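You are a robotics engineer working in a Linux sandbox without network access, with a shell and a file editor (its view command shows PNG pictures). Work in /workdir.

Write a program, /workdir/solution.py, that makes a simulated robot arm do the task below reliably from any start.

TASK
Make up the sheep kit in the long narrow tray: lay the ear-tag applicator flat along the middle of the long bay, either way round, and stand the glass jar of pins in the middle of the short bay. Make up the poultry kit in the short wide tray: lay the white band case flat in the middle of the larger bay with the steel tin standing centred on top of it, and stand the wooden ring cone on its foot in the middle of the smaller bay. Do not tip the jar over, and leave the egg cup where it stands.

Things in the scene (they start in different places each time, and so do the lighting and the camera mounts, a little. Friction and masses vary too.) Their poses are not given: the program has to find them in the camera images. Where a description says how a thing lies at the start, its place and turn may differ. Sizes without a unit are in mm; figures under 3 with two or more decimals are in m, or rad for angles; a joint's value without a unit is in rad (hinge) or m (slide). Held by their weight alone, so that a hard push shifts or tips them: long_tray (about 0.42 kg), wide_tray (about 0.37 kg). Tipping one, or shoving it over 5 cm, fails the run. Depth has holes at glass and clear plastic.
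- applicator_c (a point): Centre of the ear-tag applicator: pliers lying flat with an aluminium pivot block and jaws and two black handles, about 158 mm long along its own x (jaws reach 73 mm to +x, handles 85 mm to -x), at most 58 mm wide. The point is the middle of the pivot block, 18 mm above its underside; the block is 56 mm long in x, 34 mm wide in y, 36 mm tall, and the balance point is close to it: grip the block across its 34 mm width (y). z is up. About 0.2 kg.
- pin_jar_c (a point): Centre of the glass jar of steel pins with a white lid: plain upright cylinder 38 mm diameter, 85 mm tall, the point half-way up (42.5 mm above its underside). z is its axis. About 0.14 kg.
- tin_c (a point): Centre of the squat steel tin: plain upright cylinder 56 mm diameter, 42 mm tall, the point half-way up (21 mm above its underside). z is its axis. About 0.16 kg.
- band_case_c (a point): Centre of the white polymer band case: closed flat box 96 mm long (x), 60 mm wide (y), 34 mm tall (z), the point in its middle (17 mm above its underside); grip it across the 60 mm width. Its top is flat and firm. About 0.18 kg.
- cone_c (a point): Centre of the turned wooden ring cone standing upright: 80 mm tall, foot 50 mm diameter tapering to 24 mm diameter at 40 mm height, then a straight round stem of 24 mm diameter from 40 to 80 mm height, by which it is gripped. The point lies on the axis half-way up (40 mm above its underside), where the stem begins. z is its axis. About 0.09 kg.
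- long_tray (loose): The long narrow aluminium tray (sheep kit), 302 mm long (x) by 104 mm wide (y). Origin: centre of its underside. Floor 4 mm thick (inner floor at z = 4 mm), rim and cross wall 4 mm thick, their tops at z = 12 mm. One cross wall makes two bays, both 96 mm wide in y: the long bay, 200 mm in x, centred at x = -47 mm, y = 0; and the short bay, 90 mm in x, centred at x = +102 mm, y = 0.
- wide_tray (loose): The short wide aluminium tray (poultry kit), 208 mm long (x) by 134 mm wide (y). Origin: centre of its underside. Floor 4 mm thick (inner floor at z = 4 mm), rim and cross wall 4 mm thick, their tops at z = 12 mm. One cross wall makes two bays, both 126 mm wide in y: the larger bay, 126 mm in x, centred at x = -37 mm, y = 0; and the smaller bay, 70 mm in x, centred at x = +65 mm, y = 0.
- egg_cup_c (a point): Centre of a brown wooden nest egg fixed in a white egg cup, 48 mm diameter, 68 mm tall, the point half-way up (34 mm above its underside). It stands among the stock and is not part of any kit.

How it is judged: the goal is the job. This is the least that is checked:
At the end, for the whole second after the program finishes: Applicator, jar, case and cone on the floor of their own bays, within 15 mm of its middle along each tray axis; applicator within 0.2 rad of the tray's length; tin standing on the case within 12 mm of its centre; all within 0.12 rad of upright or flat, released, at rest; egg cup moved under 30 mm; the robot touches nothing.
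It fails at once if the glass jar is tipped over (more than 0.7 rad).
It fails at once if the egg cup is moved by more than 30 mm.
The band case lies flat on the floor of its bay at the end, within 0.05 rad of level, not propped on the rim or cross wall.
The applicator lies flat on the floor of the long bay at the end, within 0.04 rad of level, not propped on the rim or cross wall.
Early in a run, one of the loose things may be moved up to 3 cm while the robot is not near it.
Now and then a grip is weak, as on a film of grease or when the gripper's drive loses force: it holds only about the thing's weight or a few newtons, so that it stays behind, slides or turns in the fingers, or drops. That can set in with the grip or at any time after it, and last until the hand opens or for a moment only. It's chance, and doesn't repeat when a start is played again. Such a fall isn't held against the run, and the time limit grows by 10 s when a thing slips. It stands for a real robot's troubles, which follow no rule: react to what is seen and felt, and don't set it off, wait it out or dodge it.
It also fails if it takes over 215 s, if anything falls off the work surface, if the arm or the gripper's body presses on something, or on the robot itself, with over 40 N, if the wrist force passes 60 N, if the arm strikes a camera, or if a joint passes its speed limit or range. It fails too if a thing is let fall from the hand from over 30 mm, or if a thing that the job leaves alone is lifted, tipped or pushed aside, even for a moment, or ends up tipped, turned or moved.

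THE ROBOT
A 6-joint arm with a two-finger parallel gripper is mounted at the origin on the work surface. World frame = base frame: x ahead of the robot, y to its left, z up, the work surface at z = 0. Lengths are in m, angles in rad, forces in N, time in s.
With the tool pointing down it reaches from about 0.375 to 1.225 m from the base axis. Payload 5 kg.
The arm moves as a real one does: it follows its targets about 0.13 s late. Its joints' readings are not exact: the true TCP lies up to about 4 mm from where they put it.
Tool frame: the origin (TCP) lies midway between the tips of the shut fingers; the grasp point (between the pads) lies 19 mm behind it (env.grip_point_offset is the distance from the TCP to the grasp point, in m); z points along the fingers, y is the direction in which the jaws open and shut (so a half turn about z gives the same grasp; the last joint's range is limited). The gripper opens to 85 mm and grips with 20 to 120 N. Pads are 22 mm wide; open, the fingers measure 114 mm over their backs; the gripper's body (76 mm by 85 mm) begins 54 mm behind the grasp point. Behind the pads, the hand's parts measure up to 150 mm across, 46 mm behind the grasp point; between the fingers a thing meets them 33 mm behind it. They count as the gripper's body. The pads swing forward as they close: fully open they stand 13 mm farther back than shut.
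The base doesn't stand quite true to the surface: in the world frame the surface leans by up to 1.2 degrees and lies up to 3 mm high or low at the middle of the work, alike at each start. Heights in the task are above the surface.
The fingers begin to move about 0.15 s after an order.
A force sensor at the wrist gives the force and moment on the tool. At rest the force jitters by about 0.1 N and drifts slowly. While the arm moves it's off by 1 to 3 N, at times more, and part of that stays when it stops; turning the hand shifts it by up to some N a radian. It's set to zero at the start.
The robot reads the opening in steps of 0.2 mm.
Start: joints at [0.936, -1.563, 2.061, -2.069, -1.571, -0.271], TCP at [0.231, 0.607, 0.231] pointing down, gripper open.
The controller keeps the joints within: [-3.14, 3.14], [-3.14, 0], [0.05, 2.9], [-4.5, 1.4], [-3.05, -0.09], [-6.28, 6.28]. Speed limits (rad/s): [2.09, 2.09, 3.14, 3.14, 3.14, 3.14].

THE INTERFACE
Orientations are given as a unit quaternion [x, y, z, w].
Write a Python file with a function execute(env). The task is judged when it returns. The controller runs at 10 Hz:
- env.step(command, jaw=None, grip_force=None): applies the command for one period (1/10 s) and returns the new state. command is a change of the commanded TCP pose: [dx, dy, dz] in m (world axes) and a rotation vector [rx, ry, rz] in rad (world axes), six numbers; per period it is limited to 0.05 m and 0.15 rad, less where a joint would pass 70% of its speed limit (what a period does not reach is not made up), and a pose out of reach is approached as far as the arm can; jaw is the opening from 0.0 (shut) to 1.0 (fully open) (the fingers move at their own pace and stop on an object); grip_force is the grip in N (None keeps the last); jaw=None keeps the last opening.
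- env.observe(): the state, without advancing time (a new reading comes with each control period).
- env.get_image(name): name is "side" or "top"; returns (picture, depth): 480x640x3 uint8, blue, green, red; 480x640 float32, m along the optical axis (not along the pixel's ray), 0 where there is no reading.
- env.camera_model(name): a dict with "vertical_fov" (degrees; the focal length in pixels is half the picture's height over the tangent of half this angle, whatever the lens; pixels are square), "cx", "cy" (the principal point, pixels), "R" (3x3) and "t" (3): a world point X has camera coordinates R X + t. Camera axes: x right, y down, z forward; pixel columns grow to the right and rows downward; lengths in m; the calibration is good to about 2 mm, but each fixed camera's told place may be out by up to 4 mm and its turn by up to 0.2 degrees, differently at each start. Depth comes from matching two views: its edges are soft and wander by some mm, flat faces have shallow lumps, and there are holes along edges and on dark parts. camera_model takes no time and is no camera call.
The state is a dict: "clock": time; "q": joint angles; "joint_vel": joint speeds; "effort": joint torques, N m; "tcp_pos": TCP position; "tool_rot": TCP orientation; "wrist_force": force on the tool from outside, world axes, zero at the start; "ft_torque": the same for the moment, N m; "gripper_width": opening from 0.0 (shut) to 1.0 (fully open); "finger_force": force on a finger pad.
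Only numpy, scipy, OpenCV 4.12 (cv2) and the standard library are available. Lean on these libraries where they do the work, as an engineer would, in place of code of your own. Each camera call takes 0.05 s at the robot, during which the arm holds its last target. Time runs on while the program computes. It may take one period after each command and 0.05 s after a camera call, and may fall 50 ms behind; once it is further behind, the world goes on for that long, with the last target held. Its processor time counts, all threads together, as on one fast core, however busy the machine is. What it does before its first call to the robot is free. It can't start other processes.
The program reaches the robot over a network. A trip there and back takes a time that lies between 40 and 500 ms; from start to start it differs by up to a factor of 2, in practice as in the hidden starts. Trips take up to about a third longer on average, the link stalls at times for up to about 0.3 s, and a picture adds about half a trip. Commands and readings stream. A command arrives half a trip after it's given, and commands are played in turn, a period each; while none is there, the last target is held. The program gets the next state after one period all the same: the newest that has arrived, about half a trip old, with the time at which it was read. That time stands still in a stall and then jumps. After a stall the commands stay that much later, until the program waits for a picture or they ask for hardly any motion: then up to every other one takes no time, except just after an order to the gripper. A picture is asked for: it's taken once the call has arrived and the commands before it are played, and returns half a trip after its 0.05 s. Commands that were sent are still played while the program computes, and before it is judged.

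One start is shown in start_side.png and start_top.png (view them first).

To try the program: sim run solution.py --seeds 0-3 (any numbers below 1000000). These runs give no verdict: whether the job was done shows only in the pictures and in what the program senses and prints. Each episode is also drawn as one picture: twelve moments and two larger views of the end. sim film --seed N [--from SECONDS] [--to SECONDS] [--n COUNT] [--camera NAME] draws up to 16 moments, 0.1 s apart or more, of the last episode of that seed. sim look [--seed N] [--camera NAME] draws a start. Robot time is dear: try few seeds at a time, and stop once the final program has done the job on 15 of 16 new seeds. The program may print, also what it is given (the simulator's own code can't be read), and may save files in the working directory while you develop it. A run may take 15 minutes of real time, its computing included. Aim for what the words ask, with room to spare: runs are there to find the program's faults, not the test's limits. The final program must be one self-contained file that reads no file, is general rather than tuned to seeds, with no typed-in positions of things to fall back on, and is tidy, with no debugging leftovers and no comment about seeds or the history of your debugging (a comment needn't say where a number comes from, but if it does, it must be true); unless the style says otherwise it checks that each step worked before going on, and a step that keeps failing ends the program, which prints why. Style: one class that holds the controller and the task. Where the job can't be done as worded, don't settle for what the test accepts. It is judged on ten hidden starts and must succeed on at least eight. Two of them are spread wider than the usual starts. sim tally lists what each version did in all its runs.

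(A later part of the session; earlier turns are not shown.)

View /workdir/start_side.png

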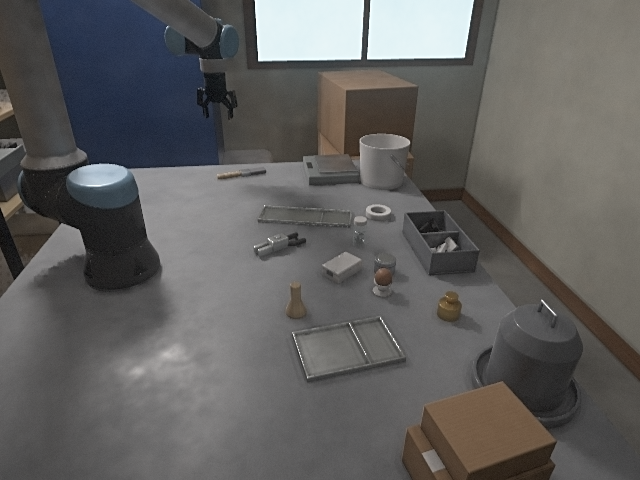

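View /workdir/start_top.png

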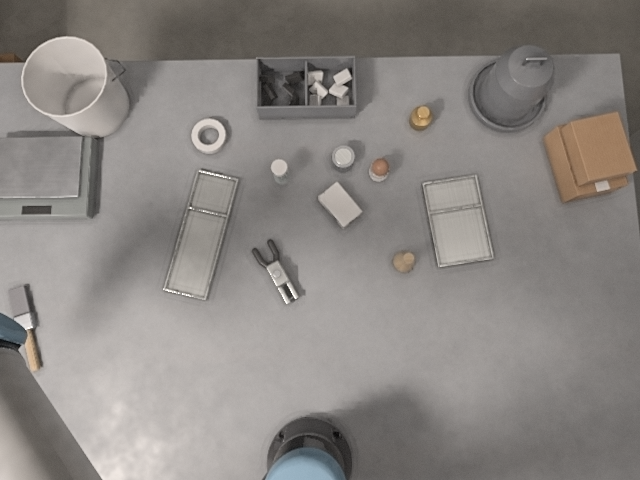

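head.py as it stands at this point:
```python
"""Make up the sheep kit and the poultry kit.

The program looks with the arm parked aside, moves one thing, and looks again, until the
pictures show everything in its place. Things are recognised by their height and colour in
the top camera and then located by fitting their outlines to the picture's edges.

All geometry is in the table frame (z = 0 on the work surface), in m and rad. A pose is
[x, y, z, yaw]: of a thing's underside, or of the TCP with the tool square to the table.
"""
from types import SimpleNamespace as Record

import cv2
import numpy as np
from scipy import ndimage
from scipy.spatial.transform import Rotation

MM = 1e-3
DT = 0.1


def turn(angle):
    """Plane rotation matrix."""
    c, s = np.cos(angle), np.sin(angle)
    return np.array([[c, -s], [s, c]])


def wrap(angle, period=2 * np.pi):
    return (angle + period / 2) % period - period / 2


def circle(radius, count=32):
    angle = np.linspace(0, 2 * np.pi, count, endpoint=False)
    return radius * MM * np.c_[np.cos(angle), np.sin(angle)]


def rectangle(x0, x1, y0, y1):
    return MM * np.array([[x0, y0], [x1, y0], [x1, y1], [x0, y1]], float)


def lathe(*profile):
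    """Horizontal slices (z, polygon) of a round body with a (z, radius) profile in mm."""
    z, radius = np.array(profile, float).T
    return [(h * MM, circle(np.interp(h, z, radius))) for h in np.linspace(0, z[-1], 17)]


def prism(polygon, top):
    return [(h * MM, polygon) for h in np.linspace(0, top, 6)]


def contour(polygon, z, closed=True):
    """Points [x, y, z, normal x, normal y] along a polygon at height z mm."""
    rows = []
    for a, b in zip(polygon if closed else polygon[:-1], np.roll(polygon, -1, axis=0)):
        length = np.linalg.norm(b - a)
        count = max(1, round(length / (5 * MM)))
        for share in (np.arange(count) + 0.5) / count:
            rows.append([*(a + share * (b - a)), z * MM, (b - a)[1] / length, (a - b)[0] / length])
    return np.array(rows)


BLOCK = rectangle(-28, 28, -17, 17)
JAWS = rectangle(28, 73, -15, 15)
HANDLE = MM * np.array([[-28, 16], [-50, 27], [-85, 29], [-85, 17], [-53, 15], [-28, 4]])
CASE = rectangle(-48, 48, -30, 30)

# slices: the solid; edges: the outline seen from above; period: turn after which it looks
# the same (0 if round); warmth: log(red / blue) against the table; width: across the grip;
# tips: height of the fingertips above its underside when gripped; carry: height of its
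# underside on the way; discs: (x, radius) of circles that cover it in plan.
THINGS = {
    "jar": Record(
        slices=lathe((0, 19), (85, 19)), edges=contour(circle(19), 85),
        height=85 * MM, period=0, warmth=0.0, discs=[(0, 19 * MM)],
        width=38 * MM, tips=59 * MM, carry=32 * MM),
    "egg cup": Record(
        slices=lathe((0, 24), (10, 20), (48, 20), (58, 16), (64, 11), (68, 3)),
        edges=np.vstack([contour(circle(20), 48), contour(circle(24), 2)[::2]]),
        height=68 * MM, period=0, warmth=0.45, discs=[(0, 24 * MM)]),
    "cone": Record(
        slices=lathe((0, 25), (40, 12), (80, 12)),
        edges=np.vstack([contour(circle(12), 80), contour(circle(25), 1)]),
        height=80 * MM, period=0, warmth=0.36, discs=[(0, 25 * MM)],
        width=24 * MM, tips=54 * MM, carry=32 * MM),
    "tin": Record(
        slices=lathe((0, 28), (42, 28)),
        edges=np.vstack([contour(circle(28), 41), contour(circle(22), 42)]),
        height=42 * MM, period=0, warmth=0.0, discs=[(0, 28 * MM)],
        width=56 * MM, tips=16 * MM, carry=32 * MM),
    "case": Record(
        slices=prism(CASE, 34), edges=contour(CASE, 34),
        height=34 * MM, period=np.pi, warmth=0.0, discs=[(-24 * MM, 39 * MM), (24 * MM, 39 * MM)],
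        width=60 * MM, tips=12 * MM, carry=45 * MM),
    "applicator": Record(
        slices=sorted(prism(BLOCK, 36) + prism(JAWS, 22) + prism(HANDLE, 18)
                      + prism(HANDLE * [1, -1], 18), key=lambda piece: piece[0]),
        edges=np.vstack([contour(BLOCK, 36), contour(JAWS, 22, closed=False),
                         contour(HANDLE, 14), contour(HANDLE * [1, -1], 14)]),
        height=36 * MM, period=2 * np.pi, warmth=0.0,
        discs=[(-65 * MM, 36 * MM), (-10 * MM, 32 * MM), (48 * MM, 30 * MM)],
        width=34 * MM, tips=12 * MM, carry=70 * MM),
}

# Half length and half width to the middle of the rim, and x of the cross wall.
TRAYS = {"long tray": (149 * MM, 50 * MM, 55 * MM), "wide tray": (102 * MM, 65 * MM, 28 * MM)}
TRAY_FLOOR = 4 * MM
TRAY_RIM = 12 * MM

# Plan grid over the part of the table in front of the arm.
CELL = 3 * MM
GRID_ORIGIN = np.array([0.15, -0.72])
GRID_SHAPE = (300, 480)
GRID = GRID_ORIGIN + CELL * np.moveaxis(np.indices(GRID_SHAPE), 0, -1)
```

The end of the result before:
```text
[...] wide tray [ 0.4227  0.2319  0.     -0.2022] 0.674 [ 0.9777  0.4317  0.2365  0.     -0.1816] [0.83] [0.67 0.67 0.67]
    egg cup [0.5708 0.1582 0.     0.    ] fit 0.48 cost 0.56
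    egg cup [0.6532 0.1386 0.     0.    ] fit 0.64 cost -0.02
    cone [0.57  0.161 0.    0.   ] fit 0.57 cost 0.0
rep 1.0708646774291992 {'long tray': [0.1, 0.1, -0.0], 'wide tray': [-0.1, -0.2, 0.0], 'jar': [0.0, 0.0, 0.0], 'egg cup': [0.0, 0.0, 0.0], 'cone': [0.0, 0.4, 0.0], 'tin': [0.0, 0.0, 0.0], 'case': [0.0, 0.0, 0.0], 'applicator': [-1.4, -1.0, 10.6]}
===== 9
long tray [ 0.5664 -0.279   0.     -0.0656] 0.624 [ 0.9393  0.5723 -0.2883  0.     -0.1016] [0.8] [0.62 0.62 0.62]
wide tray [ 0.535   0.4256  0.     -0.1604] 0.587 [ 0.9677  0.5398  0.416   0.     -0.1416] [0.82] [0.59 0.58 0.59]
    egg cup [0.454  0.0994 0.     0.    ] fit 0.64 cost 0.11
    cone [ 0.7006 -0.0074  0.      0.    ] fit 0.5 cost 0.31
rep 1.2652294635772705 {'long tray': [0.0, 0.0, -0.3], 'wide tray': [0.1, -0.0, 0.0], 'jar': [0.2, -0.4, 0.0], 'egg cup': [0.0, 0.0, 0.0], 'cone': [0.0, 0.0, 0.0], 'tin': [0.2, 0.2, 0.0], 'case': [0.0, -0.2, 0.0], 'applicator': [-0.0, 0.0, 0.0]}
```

```bash
cd /workdir; cat >> head.py <<'E'

# Where each thing goes: tray and x of the bay's middle. The tin goes on the case.
BAYS = {"applicator": ("long tray", -47 * MM), "jar": ("long tray", 102 * MM),
        "case": ("wide tray", -37 * MM), "cone": ("wide tray", 65 * MM)}
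# The things with the most room to spare go first, while the camera offset is still unknown.
ORDER = ("applicator", "case", "tin", "cone", "jar")

FULL_OPENING = 85 * MM
GRIP_FORCE = 25.0
HOVER = 0.14
MAX_TRIES = 5
TIME_LIMIT = 215.0
E
cat > top.py <<'E'


class KitMaker:
    """Controller and task. A step that cannot be completed raises RuntimeError."""

    def __init__(self, env):
        self.env = env
        self.state = env.observe()
        self.cameras = {}
        self.poses = {}
        self.clutter = None
        self.side_picture = None
        self.offset = np.zeros(2)  # robot's plan position minus the top camera's
        self.offset_variance = (4 * MM) ** 2 * np.eye(2)
        self.tries = dict.fromkeys(ORDER, 0)
        self.sent = (np.array(self.state["tcp_pos"]), Rotation.from_quat(self.state["tool_rot"]))
        for name in ("top", "side"):
            self.set_up_camera(name, env.get_image(name)[1])
        plane = np.mean([camera.plane for camera in self.cameras.values()], axis=0)
        self.lean, self.origin = self.plane_frame(plane)
        heading = self.sent[1].apply([1, 0, 0])
        self.park = np.array([*self.tcp(), np.arctan2(heading[1], heading[0])])
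        self.target = self.park.copy()

E
cat > motion.py <<'E'

    def look(self):
        """Locate everything from the parked position."""
        for _ in range(4):
            self.side_picture = self.env.get_image("side")[0]
            picture, depth = self.env.get_image("top")
            missing = self.interpret(picture, depth)
            SAVE(self, picture, depth, missing)
            if not missing:
                return
        raise RuntimeError(f"cannot see the {' or the '.join(missing)} the right way up")

    def scene_changed(self, wanted):
        """Has a thing moved since the last look? The side camera can see under the hand."""
        before, now = (np.log(cv2.cvtColor(picture, cv2.COLOR_BGR2GRAY).astype(np.float32) + 10)
                       for picture in (self.side_picture, self.env.get_image("side")[0]))
        before, now = (cv2.GaussianBlur(image, (0, 0), 0.8) - cv2.GaussianBlur(image, (0, 0), 3)
                       for image in (before, now))
        reach = 15
        for name in THINGS:
            mask = cv2.dilate(np.uint8(self.render(name, self.poses[name], "side") > 0), np.ones((3, 3)))
            x, y, w, h = cv2.boundingRect(mask)
            if min(x, y, 640 - x - w, 480 - y - h) < reach or w == 0:
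                continue
            match = cv2.matchTemplate(
                now[y - reach:y + h + reach, x - reach:x + w + reach], before[y:y + h, x:x + w],
                cv2.TM_CCORR_NORMED, mask=np.float32(mask[y:y + h, x:x + w]))
            in_place, best = match[reach, reach], match.max()
            DBG('  side', name, round(float(in_place),2), round(float(best),2))
            if best > max(0.7, in_place + 0.08) or (name == wanted and in_place < 0.5):
                return True
        return False

    # ----------------------------------------------------------------- motion

    def tcp(self):
        """TCP position by the robot's reading."""
        return self.lean.inv().apply(self.state["tcp_pos"] - self.origin) - [*self.offset, 0]

    def force(self):
        return np.array(self.state["wrist_force"])

    def opening(self):
        return self.state["gripper_width"] * FULL_OPENING

    def command(self, pose, opening=None):
        """Send one period's target."""
        position = self.origin + self.lean.apply(pose[:3] + [*self.offset, 0])
        rotation = self.lean * Rotation.from_euler("xz", [np.pi, pose[3]])
        change = np.r_[position - self.sent[0], (rotation * self.sent[1].inv()).as_rotvec()]
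        jaw = None if opening is None else min(opening / FULL_OPENING, 1.0)
        self.state = self.env.step(change, jaw=jaw, grip_force=GRIP_FORCE)
        self.sent, self.target = (position, rotation), np.array(pose)
        TRACE(self)

    def follow(self, waypoints, speed, stop=None):
        """Pass smoothly through the waypoints; False if stop() cut the move short."""
        path = np.vstack([self.target, waypoints])
        legs = np.diff(path, axis=0)
        durations = np.maximum(np.linalg.norm(legs[:, :3], axis=1) / speed, np.abs(legs[:, 3]) / 1.0)
        times = np.r_[0, np.cumsum(durations + 1e-9)]
        ramp = 5 if speed > 0.15 else 3
        ticks = DT * np.arange(2 - ramp, np.ceil(times[-1] / DT) + ramp)
        samples = np.array([np.convolve(np.interp(ticks, times, column), np.ones(ramp) / ramp, "valid")
                            for column in path.T]).T
        for pose in samples:
            self.command(pose)
            if stop and stop():
                return False
        return True

    def settle(self, stop=None):
        """Wait until the readings show the arm at its target; False if stop() came first."""
        for _ in range(30):
            self.command(self.target)
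            if stop and stop():
                return False
            error = np.linalg.norm(self.tcp() - self.target[:3])
            if error < 1.5 * MM and np.abs(self.state["joint_vel"]).max() < 0.02:
                return True
        DBG('SETTLE FAIL', self.tcp() - self.target[:3])
        if error > 5 * MM:
            raise RuntimeError(f"the arm stays {error / MM:.0f} mm from its target")
        return True

    def at_height(self, z):
        return np.array([*self.target[:2], z, self.target[3]])

    def travel(self, goal):
        """Move the empty hand to a pose, rising first and swinging round the base above everything."""
        start = self.target.copy()
        share = np.linspace(0, 1, 25)
        radius, bearing = (np.interp(share, [0, 1], [f(start), f(goal)]) for f in
                           (lambda p: np.hypot(p[0], p[1]), lambda p: np.arctan2(p[1], p[0])))
        path = start + share[:, None] * (goal - start)
        path[:, :2] = radius[:, None] * np.c_[np.cos(bearing), np.sin(bearing)]
        below = self.sample(self.spread(self.obstacles(), 90 * MM), path[:, :2])
        floor = np.maximum(HOVER, ndimage.maximum_filter1d(below, 5) + 30 * MM)
        path[:, 2] = np.maximum(path[:, 2], floor)
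        if start[2] < path[0, 2] - MM:
            self.follow([path[0]], 0.15)
        self.follow([*path, goal], min(0.55, radius.min()))

    def move_fingers(self, opening):
        """Order an opening and wait until the fingers have moved and stopped."""
        start, history = self.opening(), []
        self.command(self.target, opening)
        for _ in range(35):
            self.command(self.target)
            if not history or self.state["clock"] > history[-1][0]:
                history.append((self.state["clock"], self.opening()))
            recent = [width for _, width in history[-3:]]
            if abs(recent[-1] - opening) < 1.5 * MM:
                return
            if len(recent) == 3 and np.ptp(recent) < 0.5 * MM and abs(recent[-1] - start) > 2 * MM:
                return

    def lower(self, z, speed, limit):
        """Go straight down to height z; stop, and return True, if something pushes back first."""
        rest = self.force()[2]

        def pushed():
            return self.force()[2] - rest > limit

        if self.follow([self.at_height(z)], speed, pushed) and self.settle(pushed):
            return False
        self.command(self.at_height(self.tcp()[2]))
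        return True

    # --------------------------------------------------------------- planning

    def obstacles(self, without=None):
        """Plan map of the heights of everything but one thing."""
        heights = np.zeros(GRID_SHAPE, np.float32)
        for name, pose in self.poses.items():
            if name == without:
                continue
            if name in TRAYS:
                slices = [(TRAY_RIM, rectangle(-1, 1, -1, 1) / MM * (np.array(TRAYS[name][:2]) + 2 * MM))]
            else:
                slices = THINGS[name].slices
            layer = np.zeros_like(heights)
            for z, polygon in slices:
                cells = (polygon @ turn(pose[3]).T + pose[:2] - GRID_ORIGIN) / CELL
                corners = [np.int32(np.round(cells[:, ::-1] * 16))]
                if name in TRAYS:
                    cv2.polylines(layer, corners, True, z, shift=4)
                else:
                    cv2.fillPoly(layer, corners, pose[2] + z, shift=4)
            heights = np.maximum(heights, layer)
        return np.maximum(heights, self.clutter)

    @staticmethod
    def spread(heights, radius):
        """Greatest height within a radius of each place, on a grid half as fine."""
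        coarse = cv2.dilate(heights, np.ones((3, 3)))[::2, ::2].copy()
        size = 2 * round(radius / (2 * CELL)) + 1
        return cv2.dilate(coarse, cv2.getStructuringElement(cv2.MORPH_ELLIPSE, (size, size)))

    @staticmethod
    def sample(coarse, xy):
        cells = np.clip(np.round((xy - GRID_ORIGIN) / (2 * CELL)), 0, np.array(coarse.shape) - 1)
        return coarse[cells[..., 0].astype(int), cells[..., 1].astype(int)]

    @staticmethod
    def tip_setback(opening):
        """How far the fingertips stand behind the TCP."""
        return 13 * MM * (opening / FULL_OPENING) ** 3

    def hand_room(self, heights, pose, opening):
        """Least plan distance from the hand at a pose to anything that reaches up to it."""
        row, col = np.round((pose[:2] - GRID_ORIGIN) / CELL).astype(int)
        window = np.s_[max(row - 40, 0):row + 41, max(col - 40, 0):col + 41]
        above_tips = heights[window] + 4 * MM - pose[2] - self.tip_setback(opening)
        near = (above_tips > 0) & (heights[window] > 0)
        x, y = np.abs((GRID[window][near] - pose[:2]) @ turn(pose[3])).T
        rise = above_tips[near] / MM
        half_span = np.interp(rise, [26, 46, 65], [opening / 2 + 15 * MM, opening / 2 + 33 * MM,
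                                                   max(opening / 2 + 33 * MM, 68 * MM)])
        half_depth = np.interp(rise, [26, 46], [12 * MM, 20 * MM])
        fingers = np.hypot(np.maximum(x - half_depth, 0), np.maximum(y - half_span, 0))
        body = np.hypot(np.maximum(x - 38 * MM, 0), np.maximum(y - 43 * MM, 0))[rise > 60]
        return min(fingers.min(initial=1.0), body.min(initial=1.0))

    def plan_move(self, name, goal):
        """Choose the hand's poses for picking and placing that leave it the most room."""
        thing, pose, heights = THINGS[name], self.poses[name], self.obstacles(name)
        lift = thing.tips - self.tip_setback(thing.width)
        release = min(thing.width + 18 * MM, FULL_OPENING)
        half_turns = np.pi * np.arange(-2, 3)
        yaws = pose[3] + half_turns if thing.period else np.arange(-6, 13) * np.pi / 12
        yaws = [yaw for yaw in yaws if abs(yaw - self.park[3] / 2) < 0.6 * np.pi]

        def hand(where, yaw, shift):
            return np.array([*where[:2] + turn(yaw)[:, 0] * shift, where[2] + lift, yaw])

        options = []
        for yaw in yaws:
            for shift in MM * np.array([0, -8, 8, -16, 16] if thing.period else [0]):
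                for gap in MM * np.array([16, 12, 9, 7]):
                    opening = min(thing.width + 2 * gap, FULL_OPENING)
                    pick = hand(pose, yaw, shift)
                    room = min(self.hand_room(heights, pick, opening), (opening - thing.width) / 2)
                    merit = room - 0.15 * abs(shift) - 0.3 * MM * abs(yaw - self.park[3] / 2)
                    options.append((merit, room, pick, opening, shift))
        _, room, pick, opening, shift = max(options, key=lambda option: option[0])
        turns = [wrap(goal[3] - pose[3])] if thing.period else np.arange(-6, 7) * np.pi / 12
        place = max((hand(goal, pick[3] + angle, shift) for angle in turns),
                    key=lambda p: min(self.hand_room(heights, p, release), 20 * MM) - MM * abs(p[3] - pick[3]))
        return Record(name=name, start=pose, goal=goal, pick=pick, place=place, opening=opening,
                      release=release, lift=lift, shift=shift, room=room, heights=heights)

    def plan_route(self, move):
        """Hand poses from above the pick to above the place.

        The thing is carried low and round its neighbours rather than over them, so that it
        has little way to fall and nothing to fall on.
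        """
        thing = THINGS[move.name]
        start, end = move.pick[:2], move.place[:2]
        vias = np.stack(np.meshgrid(*[np.arange(-0.3, 0.31, 0.03)] * 2), -1).reshape(-1, 2) + (start + end) / 2
        first, second = (np.linalg.norm(vias - point, axis=1)[:, None] + 1e-6 for point in (start, end))
        share = np.linspace(0, 1, 70)
        length = first + second
        xy = (start + np.minimum(share * length / first, 1)[..., None] * (vias - start)[:, None]
              + np.maximum((share * length - first) / second, 0)[..., None] * (end - vias)[:, None])
        swing = share * (move.place[3] - move.pick[3])
        heading = move.start[3] + swing if thing.period else move.pick[3] + swing
        centre = xy - move.shift * np.c_[np.cos(move.pick[3] + swing), np.sin(move.pick[3] + swing)]
        parts = [(centre + x * np.c_[np.cos(heading), np.sin(heading)], radius, 0) for x, radius in thing.discs]
        parts += [(xy, thing.width / 2 + 18 * MM, thing.tips), (xy, 70 * MM, thing.tips + 30 * MM)]

        def height_needed(margin):
            needs = [self.sample(self.spread(move.heights, radius + margin), where) + 15 * MM - underside
                     for where, radius, underside in parts]
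            return np.maximum(np.max(needs, axis=0), thing.carry)

        needed = height_needed(12 * MM)
        reach = np.linalg.norm(xy, axis=2)
        excess = needed + height_needed(35 * MM) / 2 - 1.5 * thing.carry
        cost = length[:, 0] * (1 + 150 * excess + 500 * np.maximum(0.42 - reach, 0)
                               + 500 * np.maximum(xy[..., 0] - max(start[0], end[0]) - 0.08, 0)).mean(axis=1)
        best = cost.argmin()
        apart = np.abs(share[:, None] - share) * length[best]
        z = (needed[best] - np.maximum(apart - 15 * MM, 0)).max(axis=1)
        return np.c_[xy[best], z + move.lift, move.pick[3] + swing]

    # ------------------------------------------------------------------- task

    def goal(self, name):
        """The pose in which a thing belongs, turned as little as possible from its present one."""
        pose = self.poses[name]
        if name == "tin":
            return np.array([*self.poses["case"][:2], self.poses["case"][2] + THINGS["case"].height, 0])
        tray, x = self.poses[BAYS[name][0]], BAYS[name][1]
        yaw = pose[3] + wrap(tray[3] - pose[3], np.pi) if THINGS[name].period else 0
        xy = tray[:2] + x * turn(tray[3])[:, 0]
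        if name == "applicator":  # its handles are longer than its jaws
            xy = xy + 3 * MM * turn(yaw)[:, 0]
        return np.array([*xy, TRAY_FLOOR, yaw])

    def in_place(self, name):
        error = self.poses[name] - self.goal(name)
        tray = self.poses[BAYS.get(name, BAYS["case"])[0]]
        return (np.abs(error[:2] @ turn(tray[3])).max() < 7 * MM
                and abs(error[2]) < MM and abs(error[3]) < 0.08)

    def touch_off(self):
        heights = self.spread(self.obstacles(), 0.11)
        xy = GRID[::2, ::2][heights < MM]
        xy = xy[np.linalg.norm(xy - [0.55, 0], axis=1).argmin()]
        self.command(self.target, 0.0)
        self.travel(np.array([*xy, HOVER, self.park[3]]))
        self.follow([self.at_height(12 * MM)], 0.15)
        self.settle()
        self.lower(-12 * MM, 0.006, 3.0)
        DBG('touch', self.target, [c.plane for c in self.cameras.values()])
        for _ in range(10):
            self.command(self.target)
        self.travel(self.park)
        self.command(self.target, FULL_OPENING)

    def holding(self, name):
        return abs(self.opening() - THINGS[name].width) < 5 * MM

    def pick_and_place(self, move):
        """Carry out a move. Returns None if it went as planned, otherwise what went wrong."""
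        name, route = move.name, self.plan_route(move)
        DBG('move', name, 'pick', move.pick, 'place', move.place, 'open', move.opening, 'room', move.room, 'z', route[[0,-1],2]-move.lift, route[:,2].max()-move.lift)
        self.command(self.target, move.opening)
        self.travel(np.array([*move.pick[:2], HOVER, move.pick[3]]))
        if self.scene_changed(name):
            return "something has moved"
        self.follow([self.at_height(move.start[2] + THINGS[name].height + 10 * MM)], 0.15)
        self.settle()
        PH(self, 'descend')
        if self.lower(move.pick[2], 0.04, 8.0):
            return "the fingers met something on the way down"
        PH(self, 'close')
        self.move_fingers(0.0)
        if not self.holding(name):
            self.move_fingers(move.opening)
            return "the fingers did not close on it squarely"

        def lost():
            return not self.holding(name)

        PH(self, 'lift')
        speed = 0.15 if name == "jar" else 0.22
        if not (self.follow(route[:1], 0.08, lost) and self.settle(lost)
                and self.follow(route, speed, lost) and self.settle(lost)):
            return "it slipped from the fingers"
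        PH(self, 'lower')
        touched = self.lower(move.place[2] + 5 * MM, 0.025, 6.0) or self.lower(move.place[2] - 4 * MM, 0.008, 3.0)
        DBG('  touched', touched, (self.target[2] - move.place[2]) / MM, 'width', self.opening() / MM, self.tcp() - self.target[:3])
        if lost():
            return "it slipped from the fingers"
        PH(self, 'open')
        self.move_fingers(move.release)
        PH(self, 'away')
        if self.opening() < move.release - 4 * MM:
            raise RuntimeError(f"the fingers did not open to release the {name}")
        return None

    def learn_offset(self, move):
        """Refine the camera-to-robot offset from where a thing ended up (a Kalman update).

        An error in the offset shifts the place; along the pads it also shifts the grip.
        """
        miss = self.poses[move.name][:2] - move.goal[:2]
        effect = np.outer(turn(move.place[3])[:, 0], turn(move.pick[3])[:, 0]) - np.eye(2)
        spread = effect @ self.offset_variance @ effect.T + (2 * MM) ** 2 * np.eye(2)
        if miss @ np.linalg.solve(spread, miss) < 16:
            gain = self.offset_variance @ effect.T @ np.linalg.inv(spread)
            self.offset += gain @ miss
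            self.offset_variance += MM ** 2 * np.eye(2) - gain @ effect @ self.offset_variance
        DBG('  miss', miss / MM, 'yaw', wrap(self.poses[move.name][3] - move.goal[3]), 'offset', self.offset / MM)

    def next_move(self):
        """The first outstanding move with room for the hand, or None when all is in place."""
        todo = [name for name in ORDER if not self.in_place(name)]
        if "case" in todo and "tin" in todo:
            todo.remove("tin")
        moves = []
        for name in todo:
            moves.append(self.plan_move(name, self.goal(name)))
            if moves[-1].room > 10 * MM:
                break
        return max(moves, key=lambda move: move.room, default=None)

    def run(self):
        self.look()
        if TOUCH: self.touch_off(); self.look()
        while move := self.next_move():
            if self.tries[move.name] == MAX_TRIES:
                raise RuntimeError(f"the {move.name} is not in place after {MAX_TRIES} tries")
            if self.state["clock"] > TIME_LIMIT - 22:
                raise RuntimeError(f"no time is left to move the {move.name}")
            self.tries[move.name] += 1
            trouble = self.pick_and_place(move)
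            if trouble:
                print(f"{move.name}: {trouble}; looking again")
            self.travel(self.park)
            self.look()
            if not trouble:
                self.learn_offset(move)
        print("Both kits are made up.")


def execute(env):
    try:
        KitMaker(env).run()
    except RuntimeError as reason:
        print(f"Stopped: {reason}.")
E
cat > dbg.py <<'E'

import pickle, time, os
np.set_printoptions(precision=4, suppress=True, linewidth=200)
TOUCH = True
LOG = dict(trace=[], looks=[], ph=[], txt=[])
def DBG(*a):
    s=' '.join(map(str,a)); LOG['txt'].append(s)
    if not s.startswith(('    ','long','wide','  side')): print(s)
def TRACE(k):
    s=k.state; LOG['trace'].append([s['clock'],*k.target,*k.tcp(),*s['wrist_force'],k.opening(),s['finger_force'],*s['ft_torque']])
def PH(k,n): LOG['ph'].append((len(LOG['trace']),n))
def SAVE(k,p,d,m):
    print('t=%.1f look'%k.state['clock'],m or '', *['MOVED %s %s'%(n,((k.poses[n]-LOG['looks'][-1][3][n])*1000).round(1)) for n in k.poses if LOG['looks'] and n in LOG['looks'][-1][3] and .003<np.linalg.norm((k.poses[n]-LOG['looks'][-1][3][n])[:2])<.06])
    LOG['looks'].append((p,d,k.side_picture,dict(k.poses))); LOG['cams']={n:vars(c) for n,c in k.cameras.items()}
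_ex=execute
def execute(env):
    try: _ex(env)
    finally:
        n='/workdir/logs/%d.pkl'%(time.time()*100%1e8); print(n); pickle.dump(LOG,open(n,'wb'))
E
mkdir -p logs; cat > build.sh <<'E'
cat head.py top.py perc.py motion.py > all.py
cat all.py dbg.py > dev.py
grep -vE '^\s*(DBG|TRACE|PH|SAVE)\(' all.py > solution.py
E
sh build.sh; time sim run dev.py --seeds 0
```

```text
seed 0: stopped at 9.77 s: the force at the wrist passed 60 N (9.77 s, 0.99 s of it while the program computed)
  peaks (forces smoothed over 0.04 s; joint_speed as a share of its limit): {'wrist_N': 61.8, 'joint_speed': 0.47}
  printed:
    t=0.0 look 
    /workdir/logs/22303260.pkl
seed 0 drawn, picture: /workdir/pics/film_11_0.png
1 run

real	0m20.293s
user	0m0.051s
sys	0m0.019s
```

```bash
cd /workdir; cat > tr.py <<'E'
import pickle,sys,glob,os,numpy as np
np.set_printoptions(precision=2,suppress=True,linewidth=200,threshold=100000)
f=sys.argv[1] if sys.argv[1]!='-' else max(glob.glob('logs/*'),key=os.path.getmtime)
L=pickle.load(open(f,'rb')); T=np.array(L['trace']); ph=dict(L['ph'])
a,b=float(sys.argv[2]),float(sys.argv[3])
for i,r in enumerate(T):
    if a<=r[0]<=b: print('%6.2f cmd %6.1f %6.1f %6.1f %5.2f | act %6.1f %6.1f %6.1f | F %5.1f %5.1f %5.1f | w %4.1f ff %4.1f | %5.2f %5.2f %s'%(r[0],*r[1:4]*1e3,r[4],*r[5:8]*1e3,*r[8:11],r[11]*1e3,r[12],r[13],r[14],ph.get(i,'')))
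E
python3 tr.py - 0 20
```

```text
  2.74 cmd  234.0  608.7  230.1  1.21 | act  234.0  608.7  230.1 | F   0.0   0.1  -0.1 | w 85.0 ff  0.0 |  0.00 -0.00 
  2.86 cmd  241.8  603.5  229.2  1.21 | act  234.0  608.7  230.1 | F   0.0   0.1  -0.0 | w 85.0 ff  0.0 |  0.02 -0.00 
  2.98 cmd  257.2  592.5  227.5  1.21 | act  234.0  608.7  230.1 | F   0.2   0.0  -0.0 | w 85.0 ff  0.0 |  0.02 -0.01 
  3.04 cmd  279.6  575.2  224.9  1.21 | act  234.0  608.8  230.1 | F   0.2   0.2   0.1 | w 85.0 ff  0.0 |  0.03 -0.01 
  3.19 cmd  308.5  551.1  221.5  1.21 | act  235.8  607.5  229.9 | F  -0.9  -0.1   0.3 | w 74.0 ff  0.0 |  0.06  0.13 
  3.26 cmd  343.4  519.7  217.1  1.21 | act  240.1  604.6  229.4 | F  -0.5   1.1   0.3 | w 64.8 ff  0.0 |  0.11  0.18 
  3.38 cmd  375.8  485.8  212.7  1.21 | act  256.8  592.8  227.6 | F  -1.4   0.6  -0.8 | w 46.4 ff  0.0 |  0.13  0.15 
  3.47 cmd  405.5  449.5  208.3  1.21 | act  274.0  579.7  225.6 | F  -1.2   0.9   0.1 | w 33.3 ff  0.0 |  0.13  0.17 
  3.58 cmd  432.2  410.9  203.7  1.21 | act  306.1  553.7  221.9 | F  -1.0   0.9  -0.2 | w 14.8 ff  0.0 |  0.15  0.15 
  3.69 cmd  455.7  370.4  199.1  1.21 | act  338.5  524.6  217.8 | F  -0.8  -0.5   0.7 | w  0.4 ff  0.0 |  0.11  0.08 
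  3.77 cmd  475.9  328.1  194.5  1.21 | act  363.8  499.1  214.5 | F   0.5  -0.4   1.3 | w  0.0 ff  0.0 |  0.08  0.03 
  3.88 cmd  492.5  284.2  189.7  1.21 | act  393.9  464.5  210.2 | F   2.1   1.9   1.1 | w  0.0 ff  0.0 |  0.06 -0.02 
  3.98 cmd  505.3  239.2  184.9  1.21 | act  423.9  423.8  205.3 | F  -1.6   0.9   1.6 | w  0.0 ff  0.0 |  0.05 -0.01 
  4.05 cmd  514.3  193.3  180.0  1.21 | act  440.6  397.5  202.3 | F   1.0   0.2   0.9 | w  0.0 ff  0.0 |  0.03 -0.06 
  4.19 cmd  519.2  146.7  175.1  1.21 | act  471.4  338.6  195.7 | F   2.5  -2.1   0.6 | w  0.0 ff  0.0 |  0.03 -0.04 
  4.28 cmd  519.9  100.0  170.0  1.21 | act  486.2  302.5  191.8 | F   1.3  -0.3   1.8 | w  0.0 ff  0.0 |  0.04 -0.03 
  4.39 cmd  516.5   53.4  164.9  1.21 | act  502.6  250.3  186.2 | F  -1.4   2.4  -0.4 | w  0.0 ff  0.0 |  0.01 -0.05 
  4.48 cmd  508.7    7.3  159.6  1.21 | act  511.9  208.4  181.7 | F   0.5   1.4  -1.7 | w  0.0 ff  0.0 |  0.01 -0.03 
  4.58 cmd  496.7  -37.8  154.3  1.21 | act  518.1  162.0  176.8 | F   1.3  -0.4  -0.8 | w  0.0 ff  0.0 | -0.00 -0.06 
  4.66 cmd  482.6  -78.4  149.3  1.21 | act  520.1  127.0  173.0 | F   1.9  -1.6  -0.8 | w  0.0 ff  0.0 |  0.00 -0.04 
  4.78 cmd  470.0 -109.7  145.3  1.21 | act  518.2   68.5  166.7 | F  -0.3  -1.4  -0.5 | w  0.0 ff  0.0 | -0.02 -0.03 
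  4.88 cmd  459.8 -131.8  142.5  1.21 | act  511.8   22.2  161.5 | F   1.9  -2.1   1.4 | w  0.0 ff  0.0 | -0.02 -0.05 
  4.98 cmd  452.8 -145.1  140.7  1.21 | act  501.4  -22.9  156.2 | F   2.8  -0.8   1.6 | w  0.0 ff  0.0 | -0.09 -0.02 
  5.09 cmd  450.0 -150.0  140.0  1.21 | act  487.3  -67.1  150.8 | F  -1.3  -0.8  -2.6 | w  0.0 ff  0.0 | -0.14  0.06 
  5.17 cmd  450.0 -150.0  135.0  1.21 | act  477.5  -92.6  147.6 | F  -1.6  -4.3  -2.9 | w  0.0 ff  0.0 | -0.23  0.08 
  5.28 cmd  450.0 -150.0  125.0  1.21 | act  464.4 -122.6  143.8 | F   0.5  -2.3  -0.8 | w  0.0 ff  0.0 | -0.18  0.09 
  5.39 cmd  450.0 -150.0  110.0  1.21 | act  455.8 -139.6  141.4 | F  -1.2  -0.0  -1.2 | w  0.0 ff  0.0 | -0.15  0.09 
  5.48 cmd  450.0 -150.0   95.0  1.21 | act  451.9 -146.8  139.9 | F  -0.9  -1.4   0.5 | w  0.0 ff  0.0 | -0.12  0.11 
  5.57 cmd  450.0 -150.0   80.0  1.21 | act  450.7 -149.2  136.7 | F  -0.7  -0.7   1.4 | w  0.0 ff  0.0 | -0.04  0.07 
  5.67 cmd  450.0 -150.0   65.0  1.21 | act  450.4 -150.0  128.2 | F   0.7   0.1   1.6 | w  0.0 ff  0.0 |  0.01  0.05 
  5.78 cmd  450.0 -150.0   50.0  1.21 | act  450.3 -150.2  115.6 | F   0.1  -1.1   0.5 | w  0.0 ff  0.0 | -0.00  0.03 
  5.89 cmd  450.0 -150.0   35.0  1.21 | act  450.2 -150.2   98.6 | F   0.1  -1.5   1.3 | w  0.0 ff  0.0 |  0.00  0.03 
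  5.99 cmd  450.0 -150.0   22.3  1.21 | act  450.2 -150.2   83.7 | F   1.4   1.0   0.8 | w  0.0 ff  0.0 |  0.00  0.04 
  6.09 cmd  450.0 -150.0   14.7  1.21 | act  450.2 -150.2   68.7 | F   0.5   1.0  -0.0 | w  0.0 ff  0.0 | -0.01  0.05 
  6.18 cmd  450.0 -150.0   12.0  1.21 | act  450.2 -150.2   54.9 | F  -0.5  -0.1   1.3 | w  0.0 ff  0.0 |  0.02  0.03 
  6.29 cmd  450.0 -150.0   12.0  1.21 | act  450.2 -150.1   39.0 | F  -1.4  -1.2   0.6 | w  0.0 ff  0.0 |  0.00  0.03 
  6.39 cmd  450.0 -150.0   12.0  1.21 | act  450.1 -150.1   26.4 | F  -0.2  -0.1  -0.8 | w  0.0 ff  0.0 | -0.01  0.02 
  6.47 cmd  450.0 -150.0   12.0  1.21 | act  449.9 -150.0   18.8 | F  -0.7   0.1  -0.6 | w  0.0 ff  0.0 |  0.01  0.04 
  6.58 cmd  450.0 -150.0   12.0  1.21 | act  449.9 -149.9   13.8 | F  -0.6  -0.2  -0.6 | w  0.0 ff  0.0 |  0.00  0.04 
  6.69 cmd  450.0 -150.0   12.0  1.21 | act  449.9 -149.9   12.3 | F   0.3   0.4   0.1 | w  0.0 ff  0.0 |  0.01  0.06 
  6.77 cmd  450.0 -150.0   12.0  1.21 | act  450.0 -150.0   12.1 | F  -0.1   0.3  -0.1 | w  0.0 ff  0.0 |  0.00  0.04 
  6.89 cmd  450.0 -150.0   11.8  1.21 | act  450.0 -150.0   12.0 | F  -0.1   0.3   0.1 | w  0.0 ff  0.0 |  0.01  0.03 
  6.97 cmd  450.0 -150.0   11.4  1.21 | act  450.0 -150.0   12.0 | F  -0.1   0.4  -0.0 | w  0.0 ff  0.0 |  0.01  0.04 
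  7.08 cmd  450.0 -150.0   10.8  1.21 | act  450.0 -150.0   12.0 | F  -0.1   0.4  -0.1 | w  0.0 ff  0.0 |  0.02  0.04 
  7.18 cmd  450.0 -150.0   10.2  1.21 | act  450.0 -150.0   12.0 | F  -0.3   0.4   0.0 | w  0.0 ff  0.0 |  0.02  0.04 
  7.29 cmd  450.0 -150.0    9.6  1.21 | act  450.0 -150.0   11.8 | F  -0.2   0.4  -0.1 | w  0.0 ff  0.0 |  0.01  0.03 
  7.38 cmd  450.0 -150.0    9.0  1.21 | act  450.0 -150.0   11.5 | F   0.1   0.3  -0.1 | w  0.0 ff  0.0 | -0.01  0.04 
  7.48 cmd  450.0 -150.0    8.4  1.21 | act  450.0 -150.0   11.0 | F   0.0   0.3  -0.1 | w  0.0 ff  0.0 |  0.00  0.03 
  7.59 cmd  450.0 -150.0    7.8  1.21 | act  450.0 -150.0   10.4 | F   0.1   0.3  -0.1 | w  0.0 ff  0.0 |  0.02  0.02 
  7.69 cmd  450.0 -150.0    7.2  1.21 | act  450.0 -150.0    9.8 | F  -0.0   0.4   0.0 | w  0.0 ff  0.0 |  0.01  0.02 
  7.78 cmd  450.0 -150.0    6.6  1.21 | act  450.0 -150.0    9.2 | F   0.3   0.6  -0.2 | w  0.0 ff  0.0 |  0.01  0.02 
  7.88 cmd  450.0 -150.0    6.0  1.21 | act  450.0 -150.0    8.6 | F   0.2   0.4   0.3 | w  0.0 ff  0.0 |  0.02  0.02 
  7.99 cmd  450.0 -150.0    5.4  1.21 | act  450.0 -150.0    8.0 | F  -0.3  -0.0  -0.0 | w  0.0 ff  0.0 | -0.01  0.03 
  8.08 cmd  450.0 -150.0    4.8  1.21 | act  450.0 -150.0    7.4 | F   0.2   0.4   0.1 | w  0.0 ff  0.0 |  0.01  0.03 
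  8.15 cmd  450.0 -150.0    4.2  1.21 | act  450.0 -150.0    7.0 | F  -0.2   0.1   0.0 | w  0.0 ff  0.0 | -0.00  0.03 
  8.25 cmd  450.0 -150.0    3.6  1.21 | act  450.0 -150.0    6.4 | F   0.1  -0.1   0.2 | w  0.0 ff  0.0 |  0.01  0.06 
  8.38 cmd  450.0 -150.0    3.0  1.21 | act  450.0 -150.0    5.7 | F  -0.2  -0.2   0.1 | w  0.0 ff  0.0 |  0.01  0.04 
  8.47 cmd  450.0 -150.0    2.4  1.21 | act  450.0 -150.0    5.1 | F  -0.3  -0.0   0.4 | w  0.0 ff  0.0 |  0.01  0.03 
  8.57 cmd  450.0 -150.0    1.8  1.21 | act  450.0 -150.0    4.5 | F   0.0   0.0  -0.1 | w  0.0 ff  0.0 |  0.01  0.04 
  8.69 cmd  450.0 -150.0    1.2  1.21 | act  450.0 -150.0    3.8 | F  -0.2   0.0   0.1 | w  0.0 ff  0.0 | -0.01  0.04 
  8.79 cmd  450.0 -150.0    0.6  1.21 | act  450.0 -150.0    3.2 | F   0.3   0.1   0.0 | w  0.0 ff  0.0 | -0.02  0.04 
  8.88 cmd  450.0 -150.0    0.0  1.21 | act  450.0 -150.0    2.6 | F  -0.1   0.1  -0.2 | w  0.0 ff  0.0 |  0.01  0.03 
  8.99 cmd  450.0 -150.0   -0.6  1.21 | act  450.0 -150.0    2.0 | F  -0.2  -0.2   0.4 | w  0.0 ff  0.0 |  0.01  0.03 
  9.09 cmd  450.0 -150.0   -1.2  1.21 | act  450.0 -150.0    1.4 | F  -0.5  -0.3   0.2 | w  0.0 ff  0.0 |  0.00  0.04 
  9.17 cmd  450.0 -150.0   -1.8  1.21 | act  450.0 -150.0    0.9 | F  -0.0  -0.0  -0.0 | w  0.0 ff  0.0 | -0.00  0.05 
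  9.29 cmd  450.0 -150.0   -2.4  1.21 | act  450.0 -150.0    0.2 | F   0.0  -0.0   0.1 | w  0.0 ff  0.0 | -0.01  0.05 
  9.39 cmd  450.0 -150.0   -3.0  1.21 | act  450.0 -150.0   -0.4 | F  -0.3   0.1   0.3 | w  0.0 ff  0.0 |  0.01  0.05 
  9.45 cmd  450.0 -150.0   -3.6  1.21 | act  450.0 -150.0   -0.8 | F  -0.1   0.1   0.2 | w  0.0 ff  0.0 |  0.01  0.04 
  9.58 cmd  450.0 -150.0   -4.2  1.21 | act  450.0 -150.0   -1.6 | F   0.1   0.0   0.0 | w  0.0 ff  0.0 |  0.01  0.04
```

```bash
cd /workdir; python3 - <<'E'
s=open('motion.py').read()
i=s.index("    def touch_off"); j=s.index("    def holding")
s=s[:i]+s[j:]
s=s.replace("        if TOUCH: self.touch_off(); self.look()\n","")
open('motion.py','w').write(s)
s=open('head.py').read()
s=s.replace("GRIP_FORCE = 25.0","GRIP_FORCE = 20.0").replace("width=60 * MM, tips=12","width=60 * MM, tips=14").replace("width=34 * MM, tips=12","width=34 * MM, tips=13")
open('head.py','w').write(s)
E
sh build.sh; time sim run dev.py --seeds 0
```

```text
seed 0: ran (10.79 s, 1.2 s of it while the program computed)
  peaks (forces smoothed over 0.04 s; joint_speed as a share of its limit): {'wrist_N': 2.05, 'joint_speed': 0.43}
  printed:
    t=0.0 look 
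    move applicator pick [0.572  0.0048 0.0122 1.6013] place [ 0.4911 -0.4601  0.0162  0.0901] open 0.066 room 0.016 z [0.07 0.07] 0.07000000029802322
    SETTLE FAIL [-0.0202  0.034   0.005 ]
    Stopped: the arm stays 40 mm from its target.
    /workdir/logs/22307823.pkl
seed 0 drawn, picture: /workdir/pics/film_12_0.png
1 run

real	0m20.913s
user	0m0.053s
sys	0m0.001s
```

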